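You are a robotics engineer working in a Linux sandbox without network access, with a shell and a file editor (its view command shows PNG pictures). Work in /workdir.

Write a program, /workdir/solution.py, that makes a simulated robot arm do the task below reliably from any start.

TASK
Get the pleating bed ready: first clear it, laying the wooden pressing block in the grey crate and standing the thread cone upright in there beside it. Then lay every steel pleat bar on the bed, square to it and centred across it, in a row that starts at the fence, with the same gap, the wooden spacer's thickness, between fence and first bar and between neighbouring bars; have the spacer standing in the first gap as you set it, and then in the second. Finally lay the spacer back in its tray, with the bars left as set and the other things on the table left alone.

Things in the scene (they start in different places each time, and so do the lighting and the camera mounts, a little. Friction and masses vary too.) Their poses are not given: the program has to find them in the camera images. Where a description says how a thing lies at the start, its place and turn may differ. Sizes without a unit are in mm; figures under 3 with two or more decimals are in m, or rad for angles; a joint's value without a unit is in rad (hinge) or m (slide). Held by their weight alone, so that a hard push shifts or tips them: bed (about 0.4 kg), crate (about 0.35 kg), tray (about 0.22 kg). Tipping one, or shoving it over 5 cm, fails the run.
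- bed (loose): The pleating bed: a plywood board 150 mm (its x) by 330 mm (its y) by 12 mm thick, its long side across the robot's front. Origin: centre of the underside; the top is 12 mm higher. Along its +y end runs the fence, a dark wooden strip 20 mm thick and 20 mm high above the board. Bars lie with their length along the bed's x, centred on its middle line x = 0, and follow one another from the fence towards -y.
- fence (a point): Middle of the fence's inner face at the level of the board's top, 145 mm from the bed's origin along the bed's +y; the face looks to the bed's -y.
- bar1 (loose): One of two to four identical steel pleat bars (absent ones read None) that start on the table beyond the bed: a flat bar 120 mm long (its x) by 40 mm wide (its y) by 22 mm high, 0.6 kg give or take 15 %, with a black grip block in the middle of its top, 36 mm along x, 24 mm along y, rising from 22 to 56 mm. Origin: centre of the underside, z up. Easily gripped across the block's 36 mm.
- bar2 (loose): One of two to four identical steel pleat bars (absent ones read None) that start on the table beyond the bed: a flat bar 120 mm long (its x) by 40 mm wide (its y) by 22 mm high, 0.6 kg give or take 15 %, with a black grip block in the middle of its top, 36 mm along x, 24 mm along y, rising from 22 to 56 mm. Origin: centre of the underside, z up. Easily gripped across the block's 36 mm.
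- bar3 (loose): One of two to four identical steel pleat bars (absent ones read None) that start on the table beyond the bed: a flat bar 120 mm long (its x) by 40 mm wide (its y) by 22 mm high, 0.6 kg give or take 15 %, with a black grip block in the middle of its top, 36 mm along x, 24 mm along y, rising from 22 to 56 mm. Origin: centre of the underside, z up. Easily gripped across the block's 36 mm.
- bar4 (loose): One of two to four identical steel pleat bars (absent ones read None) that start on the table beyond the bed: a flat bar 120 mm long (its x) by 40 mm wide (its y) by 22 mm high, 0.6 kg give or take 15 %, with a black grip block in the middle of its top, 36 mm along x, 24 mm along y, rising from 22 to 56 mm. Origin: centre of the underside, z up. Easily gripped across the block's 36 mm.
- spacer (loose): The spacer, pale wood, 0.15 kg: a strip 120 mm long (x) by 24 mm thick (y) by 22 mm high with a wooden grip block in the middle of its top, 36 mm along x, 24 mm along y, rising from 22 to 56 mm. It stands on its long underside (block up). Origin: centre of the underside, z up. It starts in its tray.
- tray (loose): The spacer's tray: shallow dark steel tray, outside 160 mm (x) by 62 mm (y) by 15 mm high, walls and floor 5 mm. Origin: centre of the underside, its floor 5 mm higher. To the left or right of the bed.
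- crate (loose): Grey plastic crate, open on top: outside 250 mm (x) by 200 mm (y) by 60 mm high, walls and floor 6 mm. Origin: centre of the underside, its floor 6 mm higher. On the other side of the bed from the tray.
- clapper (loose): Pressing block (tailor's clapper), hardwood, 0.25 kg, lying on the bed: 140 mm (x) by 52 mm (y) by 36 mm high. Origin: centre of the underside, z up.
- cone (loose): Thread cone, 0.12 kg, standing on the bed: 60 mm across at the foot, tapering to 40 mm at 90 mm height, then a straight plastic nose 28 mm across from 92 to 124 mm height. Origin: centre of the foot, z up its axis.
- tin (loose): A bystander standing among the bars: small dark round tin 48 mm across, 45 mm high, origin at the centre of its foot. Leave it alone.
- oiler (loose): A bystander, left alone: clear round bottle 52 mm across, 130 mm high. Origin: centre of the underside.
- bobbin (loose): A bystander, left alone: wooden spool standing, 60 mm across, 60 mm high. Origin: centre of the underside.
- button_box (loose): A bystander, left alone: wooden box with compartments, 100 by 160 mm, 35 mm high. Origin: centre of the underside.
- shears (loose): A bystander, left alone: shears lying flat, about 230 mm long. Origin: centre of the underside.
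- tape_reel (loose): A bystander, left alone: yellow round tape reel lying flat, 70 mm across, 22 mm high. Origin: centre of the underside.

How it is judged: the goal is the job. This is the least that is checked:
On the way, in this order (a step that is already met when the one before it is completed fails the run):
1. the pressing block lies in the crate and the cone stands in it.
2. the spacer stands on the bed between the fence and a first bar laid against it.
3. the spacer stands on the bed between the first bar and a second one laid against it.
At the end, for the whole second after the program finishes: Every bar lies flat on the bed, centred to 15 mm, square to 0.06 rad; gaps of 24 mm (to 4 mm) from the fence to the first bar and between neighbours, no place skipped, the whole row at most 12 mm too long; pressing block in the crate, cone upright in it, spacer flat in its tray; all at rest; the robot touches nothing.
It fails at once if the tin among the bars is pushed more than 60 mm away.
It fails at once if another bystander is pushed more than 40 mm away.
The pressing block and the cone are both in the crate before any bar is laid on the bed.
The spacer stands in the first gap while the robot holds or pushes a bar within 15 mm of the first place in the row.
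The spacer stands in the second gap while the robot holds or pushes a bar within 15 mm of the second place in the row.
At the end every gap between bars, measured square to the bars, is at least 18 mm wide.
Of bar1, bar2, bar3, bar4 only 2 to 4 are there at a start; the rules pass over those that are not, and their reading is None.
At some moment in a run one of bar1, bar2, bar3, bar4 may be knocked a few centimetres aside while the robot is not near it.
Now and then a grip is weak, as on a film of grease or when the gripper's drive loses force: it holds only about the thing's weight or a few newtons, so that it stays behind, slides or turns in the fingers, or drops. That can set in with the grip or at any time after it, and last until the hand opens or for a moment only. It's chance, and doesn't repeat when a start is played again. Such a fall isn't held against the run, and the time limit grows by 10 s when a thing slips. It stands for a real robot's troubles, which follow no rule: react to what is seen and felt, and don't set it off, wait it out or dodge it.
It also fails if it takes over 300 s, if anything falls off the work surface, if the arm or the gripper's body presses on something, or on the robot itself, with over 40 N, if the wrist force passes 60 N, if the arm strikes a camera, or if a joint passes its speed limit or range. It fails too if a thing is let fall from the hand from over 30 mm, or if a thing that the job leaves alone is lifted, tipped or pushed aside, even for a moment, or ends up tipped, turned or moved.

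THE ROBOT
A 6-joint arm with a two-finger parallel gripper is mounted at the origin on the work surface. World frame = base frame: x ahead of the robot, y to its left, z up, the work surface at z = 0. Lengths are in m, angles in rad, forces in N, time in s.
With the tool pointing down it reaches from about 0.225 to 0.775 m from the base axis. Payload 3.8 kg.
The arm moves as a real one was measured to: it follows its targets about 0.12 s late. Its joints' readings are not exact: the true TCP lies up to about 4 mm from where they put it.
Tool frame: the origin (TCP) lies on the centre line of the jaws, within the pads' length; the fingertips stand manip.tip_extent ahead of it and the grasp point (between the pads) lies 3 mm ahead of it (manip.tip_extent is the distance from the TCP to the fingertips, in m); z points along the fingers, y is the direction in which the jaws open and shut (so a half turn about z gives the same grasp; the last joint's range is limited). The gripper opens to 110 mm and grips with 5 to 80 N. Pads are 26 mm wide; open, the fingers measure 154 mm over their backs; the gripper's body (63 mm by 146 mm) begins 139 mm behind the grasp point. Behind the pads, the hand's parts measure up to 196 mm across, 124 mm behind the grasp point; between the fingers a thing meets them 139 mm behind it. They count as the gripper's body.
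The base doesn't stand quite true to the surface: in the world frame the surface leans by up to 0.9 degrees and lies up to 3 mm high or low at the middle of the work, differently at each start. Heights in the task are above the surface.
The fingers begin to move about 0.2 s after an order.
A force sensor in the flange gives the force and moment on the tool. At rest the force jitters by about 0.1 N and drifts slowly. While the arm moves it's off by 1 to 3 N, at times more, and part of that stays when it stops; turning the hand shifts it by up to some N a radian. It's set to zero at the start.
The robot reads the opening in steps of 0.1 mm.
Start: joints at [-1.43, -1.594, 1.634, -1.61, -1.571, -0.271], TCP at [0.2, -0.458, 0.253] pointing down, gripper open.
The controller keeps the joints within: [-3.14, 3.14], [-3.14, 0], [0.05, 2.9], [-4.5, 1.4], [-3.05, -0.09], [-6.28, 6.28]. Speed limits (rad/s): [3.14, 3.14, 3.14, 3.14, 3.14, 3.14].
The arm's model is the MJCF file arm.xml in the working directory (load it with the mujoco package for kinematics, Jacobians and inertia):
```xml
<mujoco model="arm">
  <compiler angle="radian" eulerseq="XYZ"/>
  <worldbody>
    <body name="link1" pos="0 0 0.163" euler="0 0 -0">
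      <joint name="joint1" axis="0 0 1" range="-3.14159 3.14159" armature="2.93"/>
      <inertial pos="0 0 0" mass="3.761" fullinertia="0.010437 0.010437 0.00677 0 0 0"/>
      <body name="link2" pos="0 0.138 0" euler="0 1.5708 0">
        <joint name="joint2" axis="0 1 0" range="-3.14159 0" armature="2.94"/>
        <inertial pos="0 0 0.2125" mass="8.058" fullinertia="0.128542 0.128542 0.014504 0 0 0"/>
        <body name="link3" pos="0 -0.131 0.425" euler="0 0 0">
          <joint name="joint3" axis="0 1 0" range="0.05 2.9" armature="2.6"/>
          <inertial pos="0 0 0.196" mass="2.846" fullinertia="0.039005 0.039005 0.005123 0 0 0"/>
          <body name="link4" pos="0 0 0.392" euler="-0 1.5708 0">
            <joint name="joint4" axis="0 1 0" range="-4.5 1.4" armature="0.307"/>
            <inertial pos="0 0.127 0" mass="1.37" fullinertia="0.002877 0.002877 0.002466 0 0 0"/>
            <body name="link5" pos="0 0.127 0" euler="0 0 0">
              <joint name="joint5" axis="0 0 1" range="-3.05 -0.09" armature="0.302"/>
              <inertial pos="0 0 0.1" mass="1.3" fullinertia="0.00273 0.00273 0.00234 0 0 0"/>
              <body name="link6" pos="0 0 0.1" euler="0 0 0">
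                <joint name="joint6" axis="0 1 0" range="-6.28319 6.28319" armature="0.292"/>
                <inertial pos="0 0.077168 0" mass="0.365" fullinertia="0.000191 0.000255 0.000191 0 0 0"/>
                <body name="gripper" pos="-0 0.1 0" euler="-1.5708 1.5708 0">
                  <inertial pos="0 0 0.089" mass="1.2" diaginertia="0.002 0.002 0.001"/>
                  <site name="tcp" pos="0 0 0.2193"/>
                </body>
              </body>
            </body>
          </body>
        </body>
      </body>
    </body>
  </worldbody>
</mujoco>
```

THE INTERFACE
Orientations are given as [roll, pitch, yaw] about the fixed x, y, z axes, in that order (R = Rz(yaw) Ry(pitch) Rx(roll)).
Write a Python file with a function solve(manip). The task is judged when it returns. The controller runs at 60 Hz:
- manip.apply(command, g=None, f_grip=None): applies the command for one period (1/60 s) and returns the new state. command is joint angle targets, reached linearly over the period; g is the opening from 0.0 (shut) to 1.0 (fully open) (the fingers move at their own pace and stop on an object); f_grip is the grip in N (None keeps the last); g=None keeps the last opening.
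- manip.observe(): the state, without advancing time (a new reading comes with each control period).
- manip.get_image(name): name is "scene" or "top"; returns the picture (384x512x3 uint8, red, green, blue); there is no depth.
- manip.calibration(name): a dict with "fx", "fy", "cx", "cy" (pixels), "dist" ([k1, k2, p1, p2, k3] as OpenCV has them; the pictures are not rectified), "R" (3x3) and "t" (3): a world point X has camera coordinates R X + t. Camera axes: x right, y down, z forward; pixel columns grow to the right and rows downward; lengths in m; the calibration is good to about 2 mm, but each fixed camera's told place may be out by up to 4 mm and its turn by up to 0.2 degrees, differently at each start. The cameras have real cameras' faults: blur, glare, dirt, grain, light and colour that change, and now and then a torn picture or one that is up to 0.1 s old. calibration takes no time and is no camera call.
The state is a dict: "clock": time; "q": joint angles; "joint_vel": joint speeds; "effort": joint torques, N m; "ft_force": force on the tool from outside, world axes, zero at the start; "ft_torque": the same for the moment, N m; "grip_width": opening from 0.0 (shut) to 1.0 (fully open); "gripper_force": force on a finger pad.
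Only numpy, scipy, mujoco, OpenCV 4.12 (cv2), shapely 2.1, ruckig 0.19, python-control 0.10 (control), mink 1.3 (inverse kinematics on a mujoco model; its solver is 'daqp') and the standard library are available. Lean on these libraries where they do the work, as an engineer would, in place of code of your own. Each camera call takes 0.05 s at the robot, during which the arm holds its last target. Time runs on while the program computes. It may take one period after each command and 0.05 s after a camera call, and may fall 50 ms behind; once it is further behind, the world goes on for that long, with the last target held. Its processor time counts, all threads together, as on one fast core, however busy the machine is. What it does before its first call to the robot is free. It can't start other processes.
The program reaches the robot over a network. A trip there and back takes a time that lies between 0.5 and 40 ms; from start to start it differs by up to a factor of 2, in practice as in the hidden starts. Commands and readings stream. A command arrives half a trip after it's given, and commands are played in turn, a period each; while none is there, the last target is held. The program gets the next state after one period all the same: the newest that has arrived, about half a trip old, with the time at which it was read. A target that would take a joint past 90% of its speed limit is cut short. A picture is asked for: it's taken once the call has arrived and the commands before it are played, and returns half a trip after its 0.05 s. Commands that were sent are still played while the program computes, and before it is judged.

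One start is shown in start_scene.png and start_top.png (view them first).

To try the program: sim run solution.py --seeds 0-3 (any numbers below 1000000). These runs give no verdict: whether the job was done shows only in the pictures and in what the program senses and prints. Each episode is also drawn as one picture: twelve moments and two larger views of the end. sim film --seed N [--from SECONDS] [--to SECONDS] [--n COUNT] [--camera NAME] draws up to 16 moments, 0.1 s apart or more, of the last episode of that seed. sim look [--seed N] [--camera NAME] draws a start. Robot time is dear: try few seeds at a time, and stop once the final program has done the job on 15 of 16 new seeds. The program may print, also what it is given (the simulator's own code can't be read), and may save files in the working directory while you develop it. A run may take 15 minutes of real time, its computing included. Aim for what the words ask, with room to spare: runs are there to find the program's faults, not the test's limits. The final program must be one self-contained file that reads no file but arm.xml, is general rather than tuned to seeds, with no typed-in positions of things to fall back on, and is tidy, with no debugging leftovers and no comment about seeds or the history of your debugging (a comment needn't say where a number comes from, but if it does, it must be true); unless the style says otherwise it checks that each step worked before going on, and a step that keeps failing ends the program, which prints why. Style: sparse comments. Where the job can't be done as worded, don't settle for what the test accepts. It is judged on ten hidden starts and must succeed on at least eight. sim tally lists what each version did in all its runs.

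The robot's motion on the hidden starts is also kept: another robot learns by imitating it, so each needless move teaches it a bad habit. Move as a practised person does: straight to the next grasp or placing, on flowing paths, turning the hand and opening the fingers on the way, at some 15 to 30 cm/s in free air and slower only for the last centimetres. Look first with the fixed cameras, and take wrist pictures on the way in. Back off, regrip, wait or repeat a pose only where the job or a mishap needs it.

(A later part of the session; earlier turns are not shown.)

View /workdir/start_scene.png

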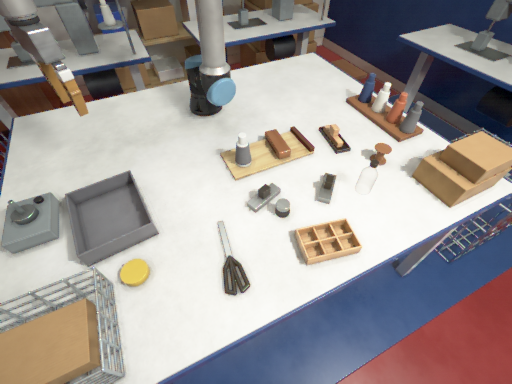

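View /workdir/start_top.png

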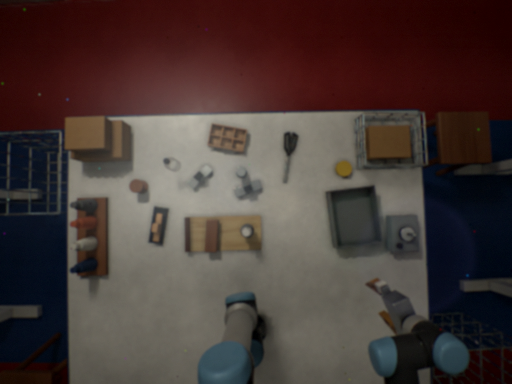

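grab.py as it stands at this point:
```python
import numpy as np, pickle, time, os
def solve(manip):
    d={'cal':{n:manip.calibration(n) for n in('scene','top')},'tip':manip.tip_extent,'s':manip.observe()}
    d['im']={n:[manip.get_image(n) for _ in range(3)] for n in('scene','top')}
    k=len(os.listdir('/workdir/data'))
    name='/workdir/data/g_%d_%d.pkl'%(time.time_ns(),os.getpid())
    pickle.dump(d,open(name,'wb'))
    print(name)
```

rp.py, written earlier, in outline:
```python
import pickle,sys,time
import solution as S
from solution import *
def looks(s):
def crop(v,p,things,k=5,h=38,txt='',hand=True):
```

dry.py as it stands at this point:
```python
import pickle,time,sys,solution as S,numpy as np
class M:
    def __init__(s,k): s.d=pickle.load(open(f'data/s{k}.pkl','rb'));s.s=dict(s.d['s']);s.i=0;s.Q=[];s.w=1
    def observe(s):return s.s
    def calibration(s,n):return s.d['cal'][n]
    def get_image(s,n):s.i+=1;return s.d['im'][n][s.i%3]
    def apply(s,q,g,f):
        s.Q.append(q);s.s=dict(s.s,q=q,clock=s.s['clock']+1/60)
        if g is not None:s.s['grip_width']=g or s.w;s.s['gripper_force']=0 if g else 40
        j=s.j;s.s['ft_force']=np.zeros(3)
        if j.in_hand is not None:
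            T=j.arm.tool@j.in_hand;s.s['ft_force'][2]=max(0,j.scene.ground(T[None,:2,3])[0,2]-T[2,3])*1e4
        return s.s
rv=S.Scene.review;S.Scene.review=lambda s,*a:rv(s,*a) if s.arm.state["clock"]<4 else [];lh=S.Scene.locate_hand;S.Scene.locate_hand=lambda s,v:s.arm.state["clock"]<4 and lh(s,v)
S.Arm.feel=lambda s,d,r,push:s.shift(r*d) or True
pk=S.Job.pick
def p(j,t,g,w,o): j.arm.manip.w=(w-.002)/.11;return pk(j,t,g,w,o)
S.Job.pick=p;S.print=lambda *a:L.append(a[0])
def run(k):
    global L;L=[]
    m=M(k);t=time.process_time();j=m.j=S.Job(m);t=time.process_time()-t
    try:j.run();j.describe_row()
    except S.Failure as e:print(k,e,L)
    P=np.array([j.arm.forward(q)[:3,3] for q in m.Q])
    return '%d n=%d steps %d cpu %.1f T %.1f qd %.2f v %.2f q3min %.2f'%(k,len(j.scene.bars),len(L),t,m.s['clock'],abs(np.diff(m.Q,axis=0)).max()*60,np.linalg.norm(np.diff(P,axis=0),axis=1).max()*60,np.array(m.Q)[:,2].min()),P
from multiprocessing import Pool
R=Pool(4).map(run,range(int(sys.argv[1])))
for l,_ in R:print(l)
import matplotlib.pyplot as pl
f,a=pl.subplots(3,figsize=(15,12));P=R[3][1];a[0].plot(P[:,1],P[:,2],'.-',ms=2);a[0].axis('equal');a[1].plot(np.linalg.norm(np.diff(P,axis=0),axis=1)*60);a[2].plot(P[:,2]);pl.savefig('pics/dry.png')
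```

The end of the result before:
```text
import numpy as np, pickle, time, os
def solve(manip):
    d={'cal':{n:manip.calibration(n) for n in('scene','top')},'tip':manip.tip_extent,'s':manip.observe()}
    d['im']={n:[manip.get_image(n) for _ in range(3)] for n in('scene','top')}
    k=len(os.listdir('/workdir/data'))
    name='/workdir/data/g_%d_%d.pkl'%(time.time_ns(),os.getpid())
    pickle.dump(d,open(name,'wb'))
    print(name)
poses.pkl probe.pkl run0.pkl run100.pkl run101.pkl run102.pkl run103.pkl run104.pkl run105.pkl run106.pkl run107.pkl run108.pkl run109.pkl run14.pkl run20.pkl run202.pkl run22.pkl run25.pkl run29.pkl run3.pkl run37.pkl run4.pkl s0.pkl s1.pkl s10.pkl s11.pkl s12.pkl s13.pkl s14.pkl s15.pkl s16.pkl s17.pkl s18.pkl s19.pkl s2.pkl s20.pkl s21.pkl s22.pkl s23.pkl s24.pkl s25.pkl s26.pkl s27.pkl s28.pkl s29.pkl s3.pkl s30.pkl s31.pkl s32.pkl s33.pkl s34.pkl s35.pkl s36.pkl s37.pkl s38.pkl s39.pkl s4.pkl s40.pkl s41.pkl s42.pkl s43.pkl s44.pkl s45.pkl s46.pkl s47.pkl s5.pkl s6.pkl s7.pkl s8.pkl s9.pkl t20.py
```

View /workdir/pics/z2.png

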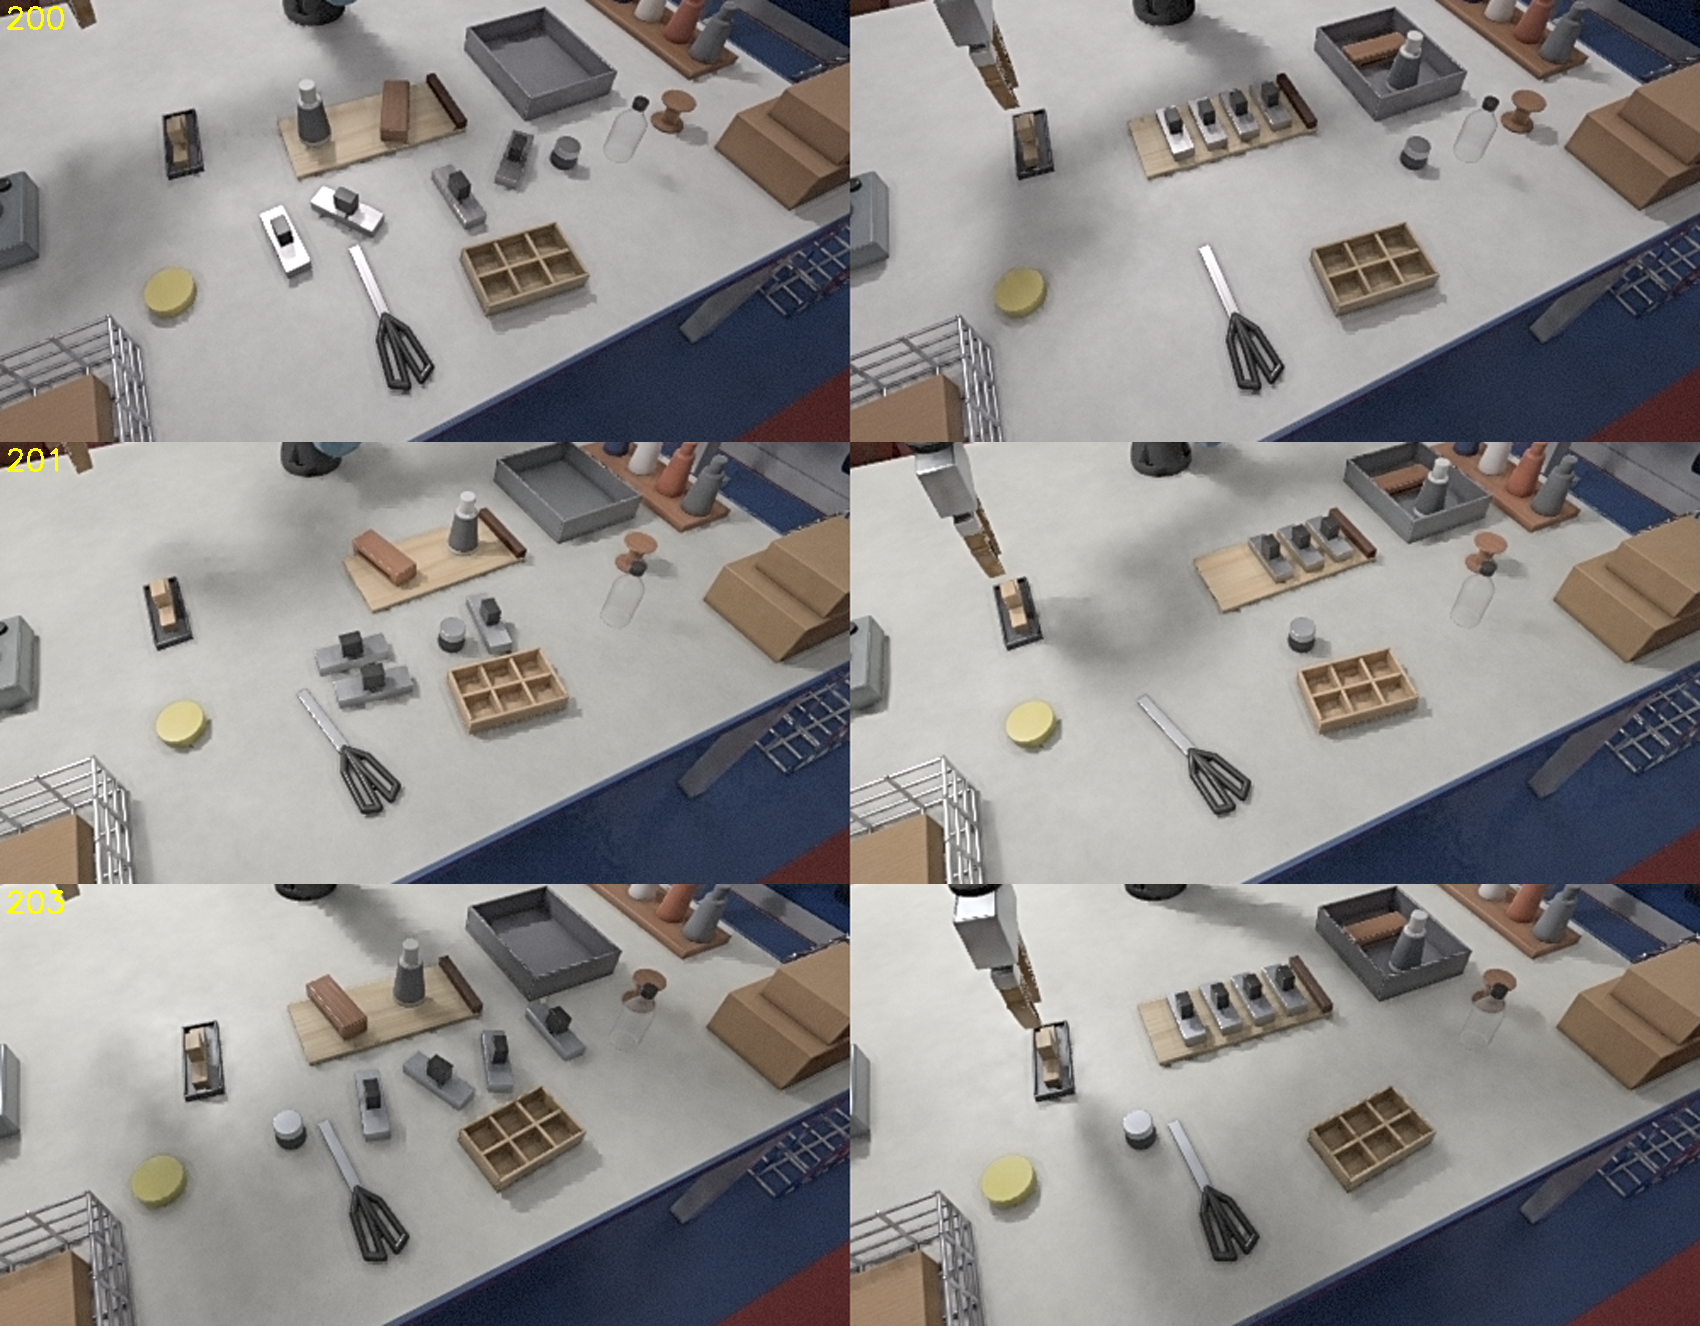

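```bash
cd /workdir && cp $(sim film --seed 201 --from 10 --to 15 --n 4 --camera scene | cut -d' ' -f2) pics/z2.png
cat > gr.sh <<'E'
#!/bin/bash
cd /workdir; sim run grab.py --seeds $1 > /tmp/gl; python - <<'P'
import re,os
for b in re.split(r'(?m)^(?=seed \d+:)',open('/tmp/gl').read()):
    m=re.search(r'\S+g_\d+_\d+.pkl',b)
    if m: os.rename(m[0],'data/s%s.pkl'%re.match(r'seed (\d+)',b)[1])
P
E
chmod +x gr.sh; ./gr.sh 312,314
cat > t22.py <<'E'
from rp import *
exec(open('dry.py').read().split('rv=S.Scene')[0])
def survey(k):
    m=M(k);a=Arm(m);return Scene(m,a)
if __name__=='__main__':
  I=[]
  for k in sys.argv[1:]:
    sc=survey(k);V=sc.first_views
    for t in sc.bars+sc.bystanders:print(k,t.name,t.centre,'r %.3f'%np.linalg.norm(t.centre[:2]),'%.2f'%sc.usual[t],np.array([v.match(t,np.zeros((1,3)),sc.besides(t),400)[0].ravel() for v in V]).ravel(),np.array([block_contrast(t,v) for v in V]) if t.shape is BAR else '')
    I+=[crop(v,np.array([.6,0,0]),sc.things,3,150,k,False) for v in V]
  sheet(I,2)
E
OMP_NUM_THREADS=1 python t22.py 312 314
```

View /workdir/pics/z2.png

View /workdir/pics/z.png

```text
312 bar [ 0.69 -0.18  0.03] r 0.708 0.54 [0.63 0.89 0.55 0.99] [0.66 0.93]
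312 bar [0.69 0.14 0.03] r 0.705 0.44 [0.46 0.99 0.49 0.96] [0.53 0.98]
312 bar [ 0.62 -0.34  0.03] r 0.704 0.12 [0.17 0.8  0.15 0.59] [0.18 0.69]
312 tin [0.65 0.26 0.02] r 0.705 0.59 [0.66 0.91 0.62 1.  ] 
312 oiler [0.73 0.34 0.07] r 0.810 0.26 [0.25 0.78 0.44 0.93] 
314 bar [ 0.65 -0.13  0.03] r 0.664 0.50 [0.57 0.96 0.46 1.  ] [0.51 0.67]
314 bar [ 0.65 -0.03  0.03] r 0.654 0.46 [0.54 0.78 0.53 1.  ] [0.5  0.67]
314 tin [ 0.69 -0.22  0.02] r 0.723 0.52 [0.65 0.9  0.4  1.  ] 
314 oiler [ 0.7  -0.06  0.07] r 0.703 0.08 [0.15 0.62 0.21 0.  ]
```

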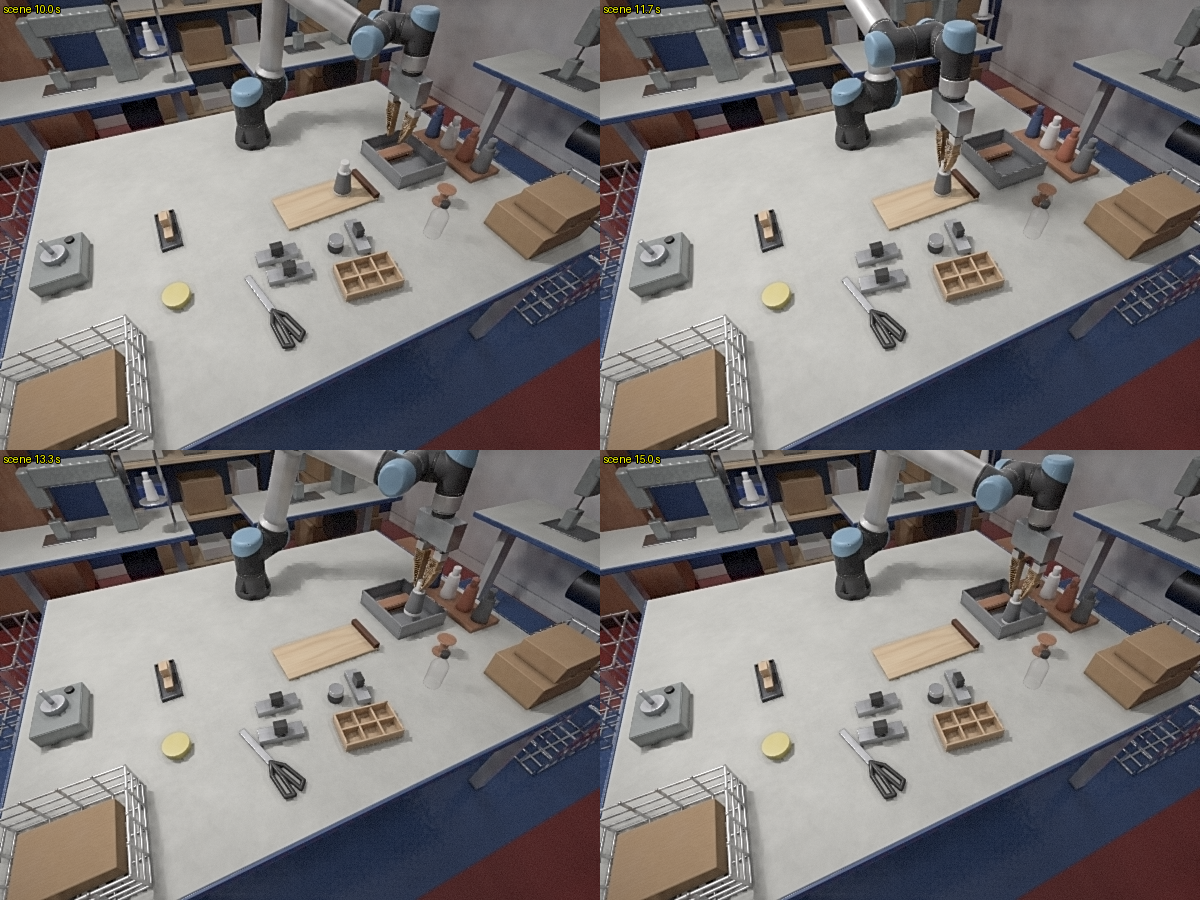

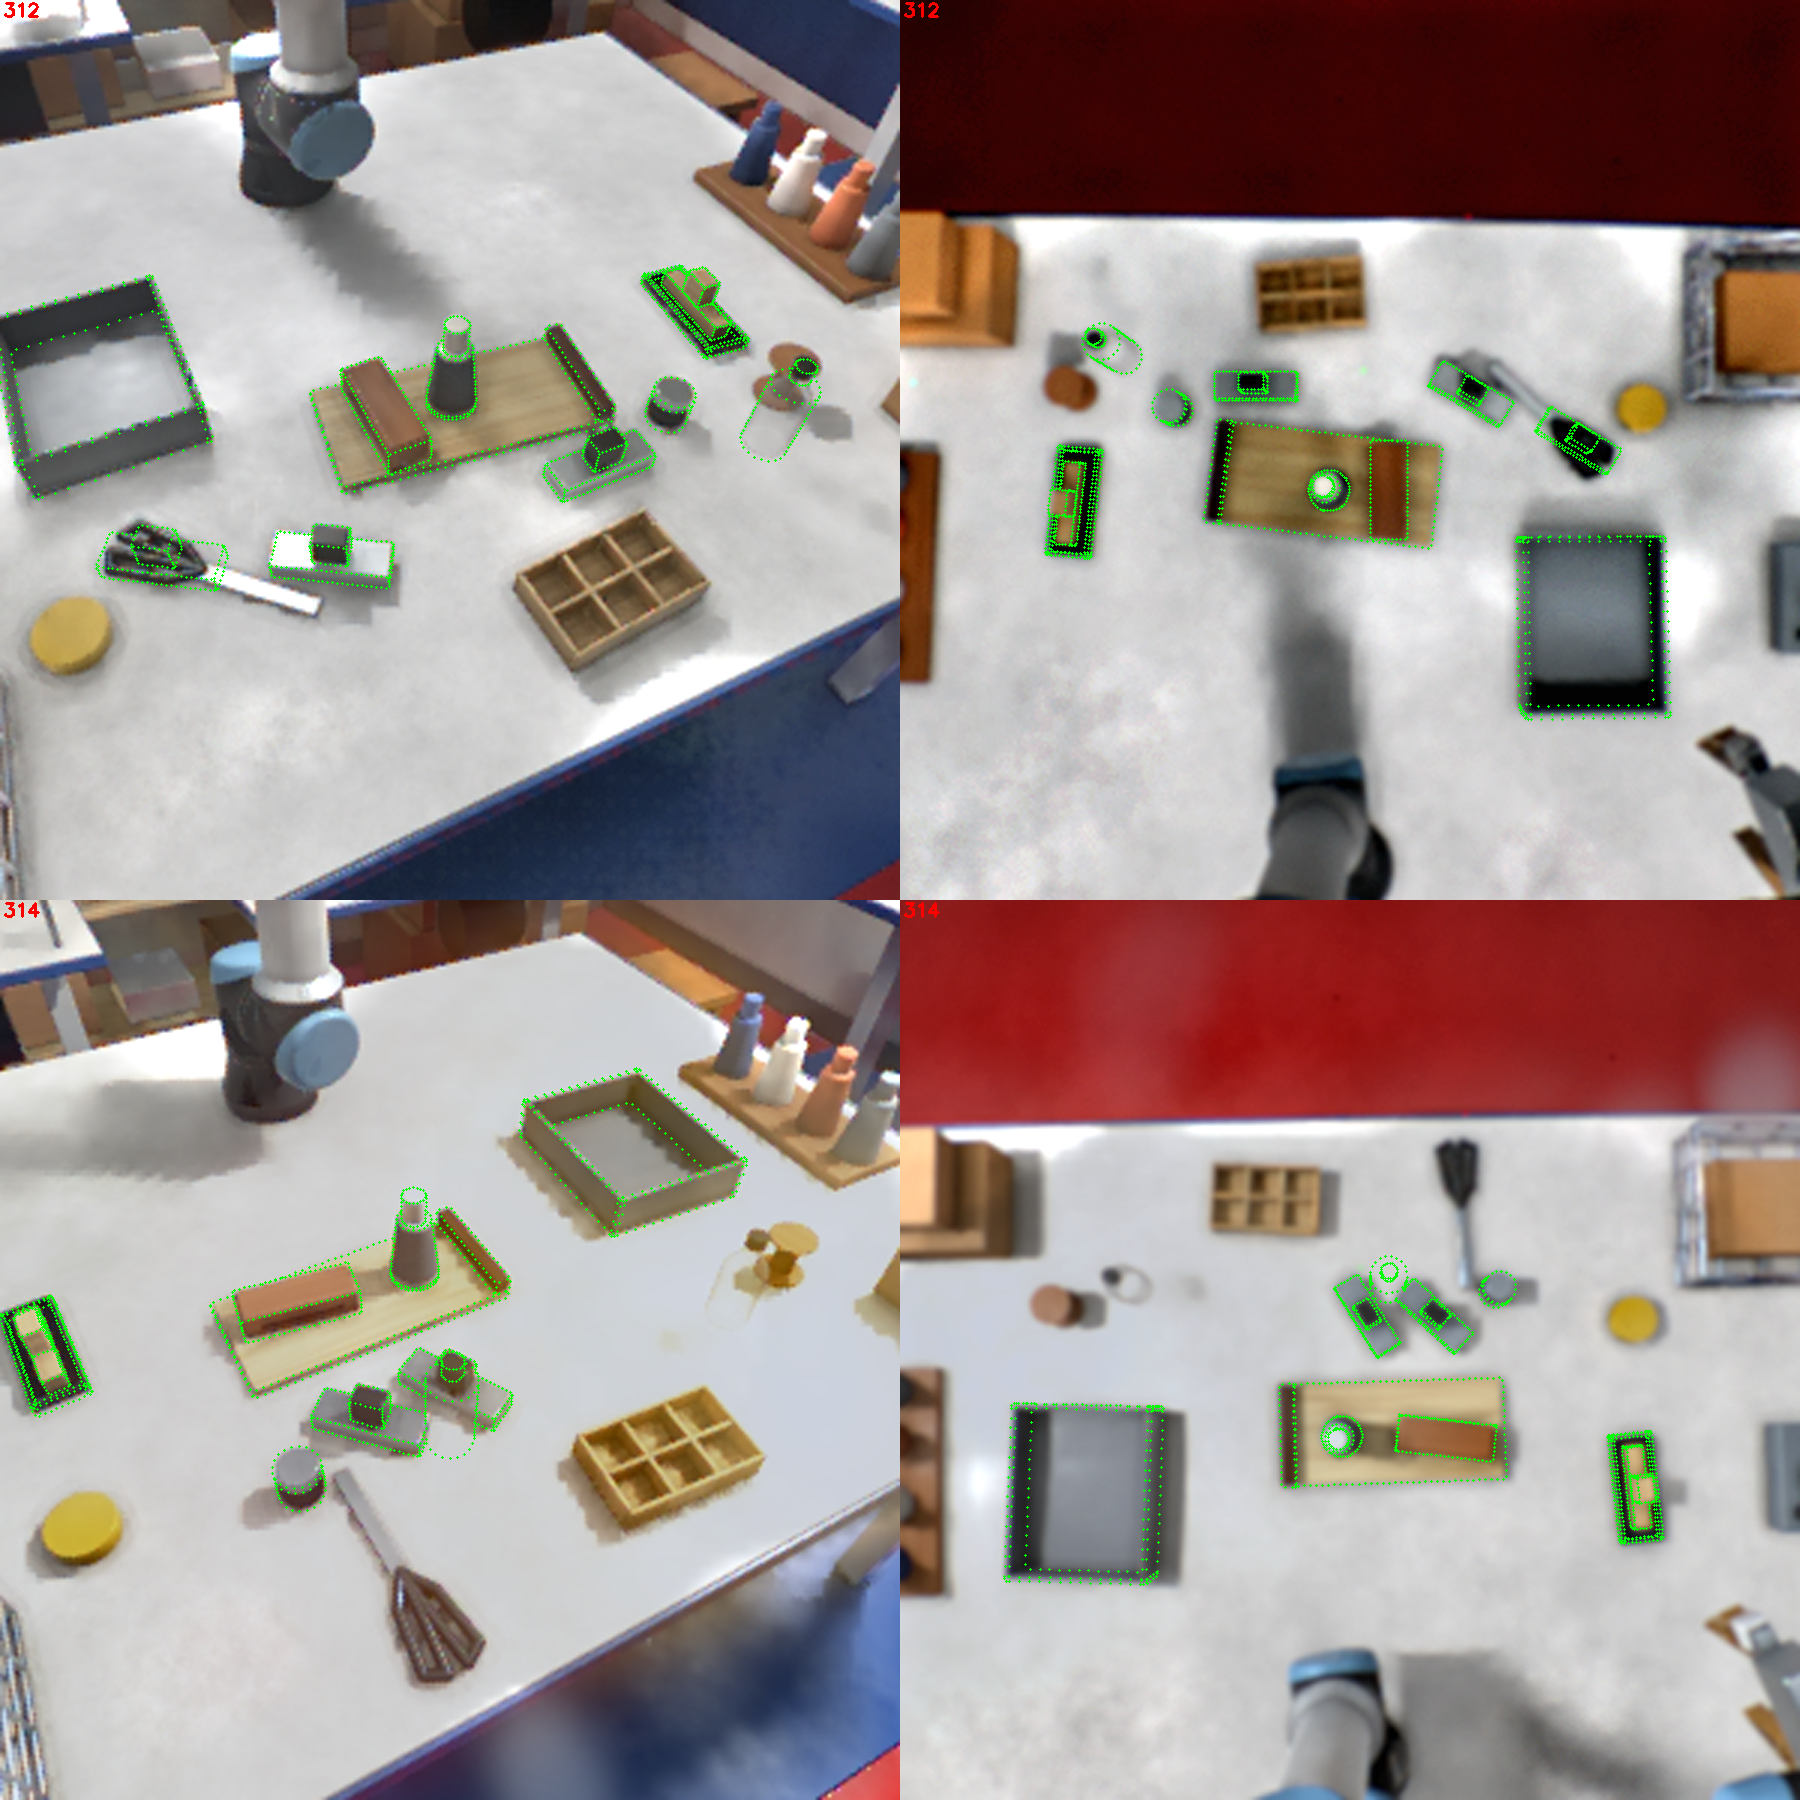

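```bash
cd /workdir && ./gr.sh 400-463; tail -2 /tmp/gl; cat > t23.py <<'E'
from t22 import *
from multiprocessing import Pool
import glob
def f(k):
    m=M(k);a=Arm(m);sc=Scene.__new__(Scene);sc.manip,sc.arm=m,a
    sc.cameras=[Camera('scene',m.calibration('scene'),1.,.7),Camera('top',m.calibration('top'),.5,1.1)]
    V=sc.look(3);F=sc.find_furniture(V);fs=[scores(t,V,[o for o in F if o is not t])[0] for t in F];align_cameras(sc.cameras,sightings(V,F,F))
    xy=clear_of(grid((F[0].T[0,3]+.2,0),(.2,.5),.004),F,.012);P=level(xy[np.linalg.norm(xy,axis=1)<REACH])
    P=np.unique(np.vstack([likely(v,P,DARK,.04) for v in V]),axis=0)
    fits=apart(search('bar',BAR,V,P,F,count=20),8)
    return k,dict(cam=[c.T for c in sc.cameras],F=[(t.name,t.T) for t in F],fs=fs,fits=[(s,b.T) for s,b in fits])
if __name__=='__main__':
    K=sorted(int(p[6:-4]) for p in glob.glob('data/s[0-9]*.pkl'))
    D=dict(Pool(4).map(f,K));pickle.dump(D,open('data/cand.pkl','wb'))
    A=np.array([d['fs'] for d in D.values()])
    for i,n in enumerate('bed crate tray block cone'.split()):print(n,[(K[j],round(A[j,i],2)) for j in A[:,i].argsort()[:5]],np.median(A[:,i]))
E
OMP_NUM_THREADS=1 OPENBLAS_NUM_THREADS=1 python t23.py
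```

```text
    /workdir/data/g_1799224145103851465_7648.pkl
64 run
bed [(1, np.float64(0.38)), (432, np.float64(0.4)), (29, np.float64(0.41)), (45, np.float64(0.41)), (314, np.float64(0.44))] 0.6134341848158149
crate [(460, np.float64(0.31)), (419, np.float64(0.32)), (433, np.float64(0.36)), (314, np.float64(0.36)), (413, np.float64(0.37))] 0.5258007472553776
tray [(46, np.float64(0.19)), (459, np.float64(0.29)), (0, np.float64(0.32)), (417, np.float64(0.34)), (37, np.float64(0.35))] 0.5049485558768239
block [(432, np.float64(0.31)), (412, np.float64(0.32)), (2, np.float64(0.34)), (39, np.float64(0.35)), (24, np.float64(0.36))] 0.5159796548533625
cone [(459, np.float64(0.29)), (460, np.float64(0.39)), (43, np.float64(0.4)), (44, np.float64(0.42)), (38, np.float64(0.45))] 0.5772532647859613
```

```bash
cd /workdir && cat > t24.py <<'E'
from t22 import *
from multiprocessing import Pool
D=pickle.load(open('data/cand.pkl','rb'))
def views(k):
    m=M(k);sc=Scene.__new__(Scene);sc.manip,sc.arm=m,Arm(m)
    sc.cameras=[Camera('scene',m.calibration('scene'),1.,.7),Camera('top',m.calibration('top'),.5,1.1)]
    for c,T in zip(sc.cameras,D[k]['cam']):c.T=T
    return sc.look(3),[Thing(n,FULL_TRAY if n=='tray' else SH[n],T) for n,T in D[k]['F']]
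def even(bar,v):
    P=level(np.vstack([grid((x,0),(.009,.012),.003) for x in(-.044,.044)]),.022);P=P[~BAR.parts[1].hides(P,bar.local(v.camera.eye),4*MM)]
    a=sample(v.balanced,*v.camera.project(transform(bar.T,P)).T[:,None])[0].mean(1);return np.percentile(a,10)/np.percentile(a,90),np.median(a)
def f(k):
    V,F=views(k);R=[]
    for s,T in D[k]['fits']:
        b=Thing('bar',BAR,T);m=np.array([v.match(b,np.zeros((1,3)),F,400)[0].ravel() for v in V]).ravel();c=[block_contrast(b,v) for v in V]
        R.append((np.r_[k,s,s*np.sqrt(np.prod(np.maximum(c,0))),m,c,even(b,V[0]),even(b,V[1]),np.linalg.norm(T[:2,3]),T[1,3]],np.vstack([crop(v,b.centre,[],2,26,'',False) for v in V])))
    return R
if __name__=='__main__':
    R=sum(Pool(4).map(f,list(D)),[]);R.sort(key=lambda r:-r[0][2]);A=np.array([r[0] for r in R]);np.save('data/feat.npy',A)
    sel=[r for r in R if .04<r[0][2]<.17 or (r[0][2]<=.04 and r[0][1]>.25)];print(len(R),len(sel),(A[:,2]>=.17).sum())
    print('i k score merit eS cS eT cT conS conT evenS lS evenT lT r y');I=[]
    for i,(a,im) in enumerate(sel[:85]):
        print(i,a);im=im.copy();cv2.putText(im,str(i),(2,14),0,.5,(0,0,255),2);I.append(im)
    sheet(I,17);print(np.percentile(A[A[:,2]>=.17],[0,1,50,100],axis=0))
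E
OMP_NUM_THREADS=1 OPENBLAS_NUM_THREADS=1 python t24.py
```

View /workdir/pics/z.png

```text
631 35 319
i k score merit eS cS eT cT conS conT evenS lS evenT lT r y
0 [29.    0.37  0.16  0.42  0.94  0.37  0.95  0.28  0.68  0.87  0.6   0.58  1.03  0.63  0.26]
1 [450.     0.42   0.14   0.5    0.97   0.35   0.93   0.22   0.53   0.91   0.52   0.85   0.88   0.65   0.36]
2 [429.     0.4    0.14   0.64   0.69   0.45   0.64   0.56   0.22   0.85   1.27   0.92   0.73   0.67   0.11]
3 [0.   0.26 0.12 0.39 0.74 0.33 0.55 0.71 0.31 0.98 1.18 0.81 0.91 0.66 0.28]
4 [37.    0.25  0.12  0.48  0.86  0.24  0.01  0.49  0.46  0.2   1.07  1.    1.06  0.7   0.36]
5 [20.    0.27  0.09  0.29  0.79  0.41  0.85  0.22  0.56  0.6   0.61  0.78  0.81  0.65  0.34]
6 [402.     0.17   0.09   0.25   0.88   0.12   0.7    0.62   0.48   0.64   0.69   0.48   0.73   0.76   0.37]
7 [17.    0.17  0.08  0.26  0.92  0.12  0.59  0.66  0.31  0.57  0.85  0.52  0.78  0.75  0.37]
8 [429.     0.3    0.07   0.6    0.68   0.35   0.23   0.5    0.11   0.98   1.34   0.98   0.77   0.66   0.  ]
9 [45.    0.18  0.06  0.29  0.82  0.18  0.45  0.37  0.3   0.64  0.8   0.71  0.9   0.71  0.11]
10 [36.    0.16  0.06  0.3   0.87  0.11  0.25  0.59  0.23  0.94  0.94  0.37  0.75  0.78  0.43]
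11 [422.     0.14   0.06   0.24   0.93   0.09   0.26   0.42   0.46   0.6    0.74   0.82   0.88   0.79   0.42]
12 [433.     0.26   0.06   0.33   0.44   0.54   1.     0.07   0.67   0.91   0.72   0.9    0.73   0.7    0.23]
13 [424.     0.11   0.06   0.15   0.88   0.12   0.71   0.52   0.5    0.65   0.64   0.51   0.73   0.8    0.43]
14 [432.     0.16   0.05   0.23   0.72   0.16   0.88   0.17   0.66   0.32   0.64   0.28   0.64   0.64  -0.06]
15 [9.   0.18 0.05 0.33 0.89 0.15 0.16 0.44 0.2  0.75 0.47 0.76 0.93 0.78 0.42]
16 [439.     0.15   0.05   0.19   0.86   0.2    0.63   0.28   0.39   0.54   0.59   0.53   0.44   0.78   0.42]
17 [32.    0.08  0.05  0.13  0.54  0.11  0.72  0.55  0.67  0.7   1.01  0.79  0.96  0.75  0.44]
18 [33.    0.12  0.05  0.14  0.79  0.21  0.69  0.53  0.28  0.63  0.66  0.45  0.87  0.75  0.38]
19 [447.     0.12   0.05   0.19   0.61   0.25   0.3    0.51   0.3    0.57   0.72   0.45   0.58   0.8    0.47]
20 [ 1.    0.21  0.05  0.3   0.81  0.19  0.73  0.11  0.47  0.35  0.42  0.26  0.44  0.77 -0.3 ]
21 [14.    0.12  0.05  0.17  0.76  0.16  0.54  0.42  0.37  0.93  0.83  0.38  0.81  0.78  0.41]
22 [312.     0.15   0.05   0.22   0.78   0.16   0.63   0.11   0.83   0.25   0.6    0.01   0.24   0.71  -0.33]
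23 [408.     0.09   0.04   0.23   0.53   0.04   0.27   0.6    0.45   0.8    0.98   0.89   1.01   0.75   0.37]
24 [40.    0.1   0.04  0.15  0.78  0.1   0.62  0.52  0.41  0.52  0.67  0.6   0.93  0.76  0.4 ]
25 [409.     0.12   0.04   0.12   0.67   0.29   0.63   0.58   0.23   0.56   1.07   0.62   0.78   0.68   0.01]
26 [31.    0.11  0.04  0.26  0.8  -0.01  0.17  0.49  0.34  0.9   0.62  0.44  0.86  0.79  0.44]
27 [431.     0.1    0.04   0.27   0.54   0.15   0.     0.49   0.38   0.91   0.77   0.58   0.63   0.79   0.45]
28 [312.     0.12   0.04   0.23   0.8    0.05   0.5    0.58   0.21   0.78   0.92   0.84   0.88   0.72   0.24]
29 [436.     0.1    0.04   0.17   0.66   0.13   0.45   0.37   0.48   0.61   0.71   0.62   0.87   0.8    0.42]
30 [418.     0.09   0.04   0.23   0.74   0.01   0.04   0.48   0.45   0.71   0.9    0.77   0.97   0.8    0.44]
31 [410.     0.23   0.04   0.27   0.87   0.27   0.78   0.13   0.25   0.31   0.38   0.28   0.36   0.72  -0.06]
32 [427.     0.26   0.03   0.27   0.72   0.49   0.75   0.07   0.22   0.41   0.61   0.64   0.71   0.8   -0.03]
33 [12.    0.27  0.    0.36  0.73  0.31  0.9  -0.04 -0.05  0.89  0.51  0.8   0.45  0.51 -0.21]
34 [413.     0.3    0.     0.44   0.82   0.22   0.84  -0.13   0.02   0.65   0.45   0.61   0.53   0.64  -0.32]
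[[  0.     0.3    0.17   0.33   0.6    0.17   0.44   0.18   0.29   0.49   0.41   0.5    0.39   0.57  -0.36]
 [  1.     0.35   0.18   0.4    0.62   0.25   0.67   0.27   0.46   0.55   0.46   0.55   0.48   0.59  -0.35]
 [407.     0.51   0.3    0.6    0.98   0.45   0.98   0.52   0.66   0.86   0.72   0.84   0.76   0.68  -0.  ]
 [463.     0.65   0.46   0.79   1.     0.71   1.     0.81   0.98   1.     2.25   1.     1.31   0.72   0.35]]
```

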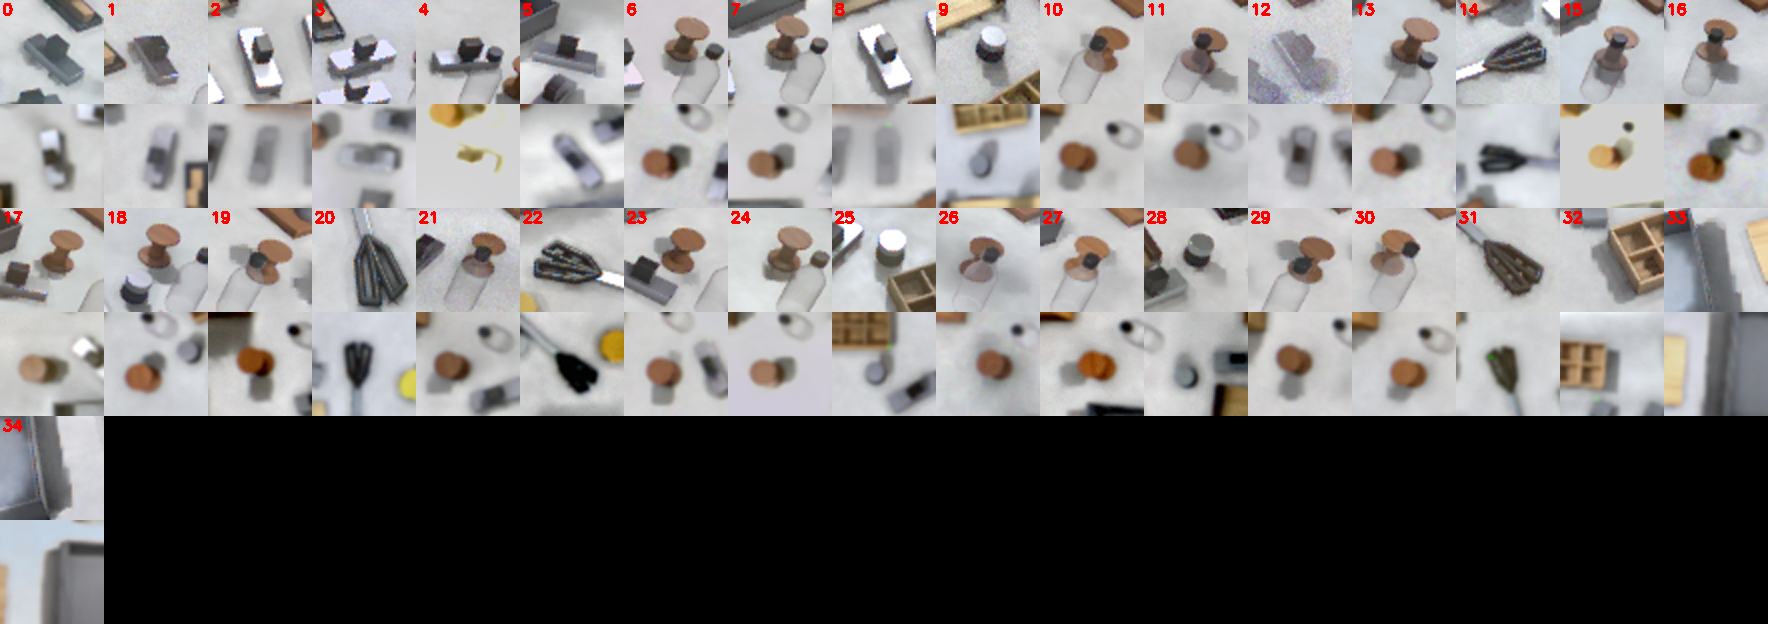

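```bash
cd /workdir && python - <<'E'
import numpy as np
np.set_printoptions(precision=2,suppress=True,linewidth=200)
A=np.load('data/feat.npy');y=np.zeros(len(A),bool);y[:319]=1;y[319+np.array([0,1,2,3,4,5,8,12])]=1
k,s,m,eS,cS,eT,cT,kS,kT,vS,lS,vT,lT,r,yy=A.T;R=lambda x,a,b:np.clip((x-a)/(b-a),0,1)
e=(eS+eT)/2;c=(kS+kT)/2;v=np.maximum(vS,vT);col=np.maximum(cS,cT)
for n,f in dict(old=m,e=e,ec=e*R(c,0,.35),ecv=e*R(c,0,.35)*R(v,0,.75),ecvc=e*R(c,0,.35)*R(v,0,.75)*col,b=e*R(np.maximum(kS,kT),0,.5)*R(v,0,.75)*col,ecc=e*R(c,0,.35)*col).items():
    print(n,np.sort(f[y])[:6],np.sort(f[~y])[::-1][:8],k[~y][np.argsort(-f[~y])[:4]])
print(np.bincount(np.unique(k[y],return_counts=True)[1]),len(np.unique(k)))
E
cat > t25.py <<'E'
from t24 import *
def f(k):
    V,F=views(k);A=np.load('data/feat.npy');ok=[a[1] for i,a in enumerate(A) if a[0]==k and (i<325 or i in(327,331))]
    B=[Thing('bar',BAR,T) for s,T in D[k]['fits'] if s in ok]
    xy=clear_of(grid((F[0].T[0,3]+.2,0),(.2,.5),.004),F,.012);P=level(clear_of(xy,B,.02));o=[]
    for n,sh,h in(('tin',TIN,0),('oiler',OILER,.12)):
        t0=time.process_time();fits=apart(search(n,sh,V,P,F+B,count=8),2);o.append((k,fits[0][0],*fits[0][1].centre[:2],fits[1][0] if len(fits)>1 else 0,time.process_time()-t0,*np.array([v.match(fits[0][1],np.zeros((1,3)),F,400)[0].ravel() for v in V]).ravel(),min(np.linalg.norm((b.centre-fits[0][1].centre)[:2]) for b in B)))
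    return o
R=np.array(Pool(4).map(f,list(D)))
for i in(0,1):
    A=R[:,i];print(A[np.argsort(A[:,1]-A[:,4])[:10]]);print(np.percentile(A,[0,3,50,97,100],axis=0),'\n')
E
OMP_NUM_THREADS=1 OPENBLAS_NUM_THREADS=1 python t25.py
```

```text
old [0.06 0.07 0.09 0.12 0.12 0.14] [0.09 0.08 0.06 0.06 0.06 0.06 0.05 0.05] [402.  17.  45.  36.]
e [0.35 0.35 0.36 0.36 0.37 0.37] [0.46 0.38 0.35 0.33 0.33 0.32 0.31 0.3 ] [433. 427. 415.  12.]
ec [0.35 0.35 0.36 0.36 0.37 0.37] [0.45 0.22 0.22 0.21 0.21 0.21 0.2  0.2 ] [433.  45. 447.   9.]
ecv [0.35 0.35 0.36 0.36 0.37 0.37] [0.45 0.21 0.21 0.21 0.21 0.17 0.17 0.17] [433.   9.  45. 431.]
ecvc [0.27 0.28 0.3  0.31 0.34 0.34] [0.45 0.19 0.18 0.17 0.15 0.14 0.14 0.13] [433.   9.  36.  45.]
b [0.27 0.3  0.3  0.32 0.34 0.34] [0.46 0.21 0.18 0.18 0.18 0.17 0.17 0.17] [433. 403.   9.  32.]
ecc [0.27 0.28 0.3  0.31 0.34 0.34] [0.45 0.19 0.18 0.18 0.18 0.17 0.16 0.16] [433.   9.  45.  36.]
[ 0  0 49 31 34] 114
[[443.     0.18   0.56   0.12   0.17   0.26   0.46   0.18   0.13   1.     0.15]
 [ 28.     0.41   0.66  -0.24   0.23   0.24   0.59   0.92   0.18   0.95   0.13]
 [425.     0.49   0.65   0.21   0.26   0.32   0.67   0.92   0.51   0.51   0.25]
 [ 12.     0.49   0.67  -0.24   0.23   0.24   0.63   0.91   0.33   1.     0.13]
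 [436.     0.53   0.69   0.23   0.27   0.26   0.65   0.84   0.52   1.     0.22]
 [441.     0.43   0.66  -0.01   0.16   0.31   0.66   0.8    0.23   0.92   0.13]
 [445.     0.43   0.69   0.22   0.17   0.25   0.65   0.81   0.22   1.     0.17]
 [405.     0.49   0.71  -0.06   0.22   0.27   0.57   0.93   0.58   0.75   0.11]
 [426.     0.5    0.69  -0.12   0.23   0.25   0.7    0.86   0.31   1.     0.12]
 [435.     0.49   0.66   0.13   0.21   0.27   0.63   0.86   0.38   1.     0.11]]
[[  0.     0.18   0.52  -0.34   0.     0.2    0.46   0.18  -0.     0.51   0.07]
 [  3.39   0.43   0.56  -0.27   0.     0.23   0.53   0.77   0.17   0.81   0.08]
 [406.5    0.56   0.66   0.01   0.18   0.26   0.67   0.91   0.51   1.     0.13]
 [459.61   0.67   0.77   0.27   0.26   0.31   0.78   0.98   0.75   1.     0.4 ]
 [463.     0.72   0.8    0.3    0.29   0.33   0.82   0.99   0.81   1.     0.51]] 

[[ 31.     0.16   0.71   0.35   0.14   0.27   0.17   0.8    0.31   0.54   0.13]
 [314.     0.12   0.7    0.32   0.08   0.27   0.18   0.07   0.58   0.68   0.35]
 [ 37.     0.19   0.69   0.31   0.1    0.24   0.38   0.91   0.14   0.     0.1 ]
 [  9.     0.23   0.71   0.35   0.12   0.25   0.39   0.83   0.2    0.38   0.19]
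 [412.     0.25   0.71   0.35   0.12   0.25   0.24   0.86   0.41   0.82   0.25]
 [ 18.     0.24   0.74   0.35   0.1    0.25   0.31   0.94   0.27   0.53   0.33]
 [418.     0.27   0.71   0.36   0.11   0.22   0.26   0.71   0.58   0.66   0.25]
 [ 16.     0.39   0.73   0.39   0.23   0.24   0.44   0.97   0.51   0.63   0.2 ]
 [459.     0.27   0.71   0.35   0.11   0.27   0.47   0.74   0.22   0.52   0.12]
 [405.     0.27   0.75   0.32   0.11   0.24   0.27   0.97   0.38   0.8    0.37]]
[[  0.     0.12   0.68   0.26   0.07   0.2    0.17   0.07   0.14   0.     0.08]
 [  3.39   0.23   0.68   0.31   0.07   0.22   0.26   0.72   0.24   0.52   0.1 ]
 [406.5    0.37   0.72   0.35   0.11   0.25   0.39   0.9    0.56   0.76   0.18]
 [459.61   0.51   0.75   0.39   0.16   0.3    0.55   0.97   0.67   0.91   0.4 ]
 [463.     0.55   0.79   0.4    0.23   0.33   0.64   1.     0.7    0.95   0.59]]
```

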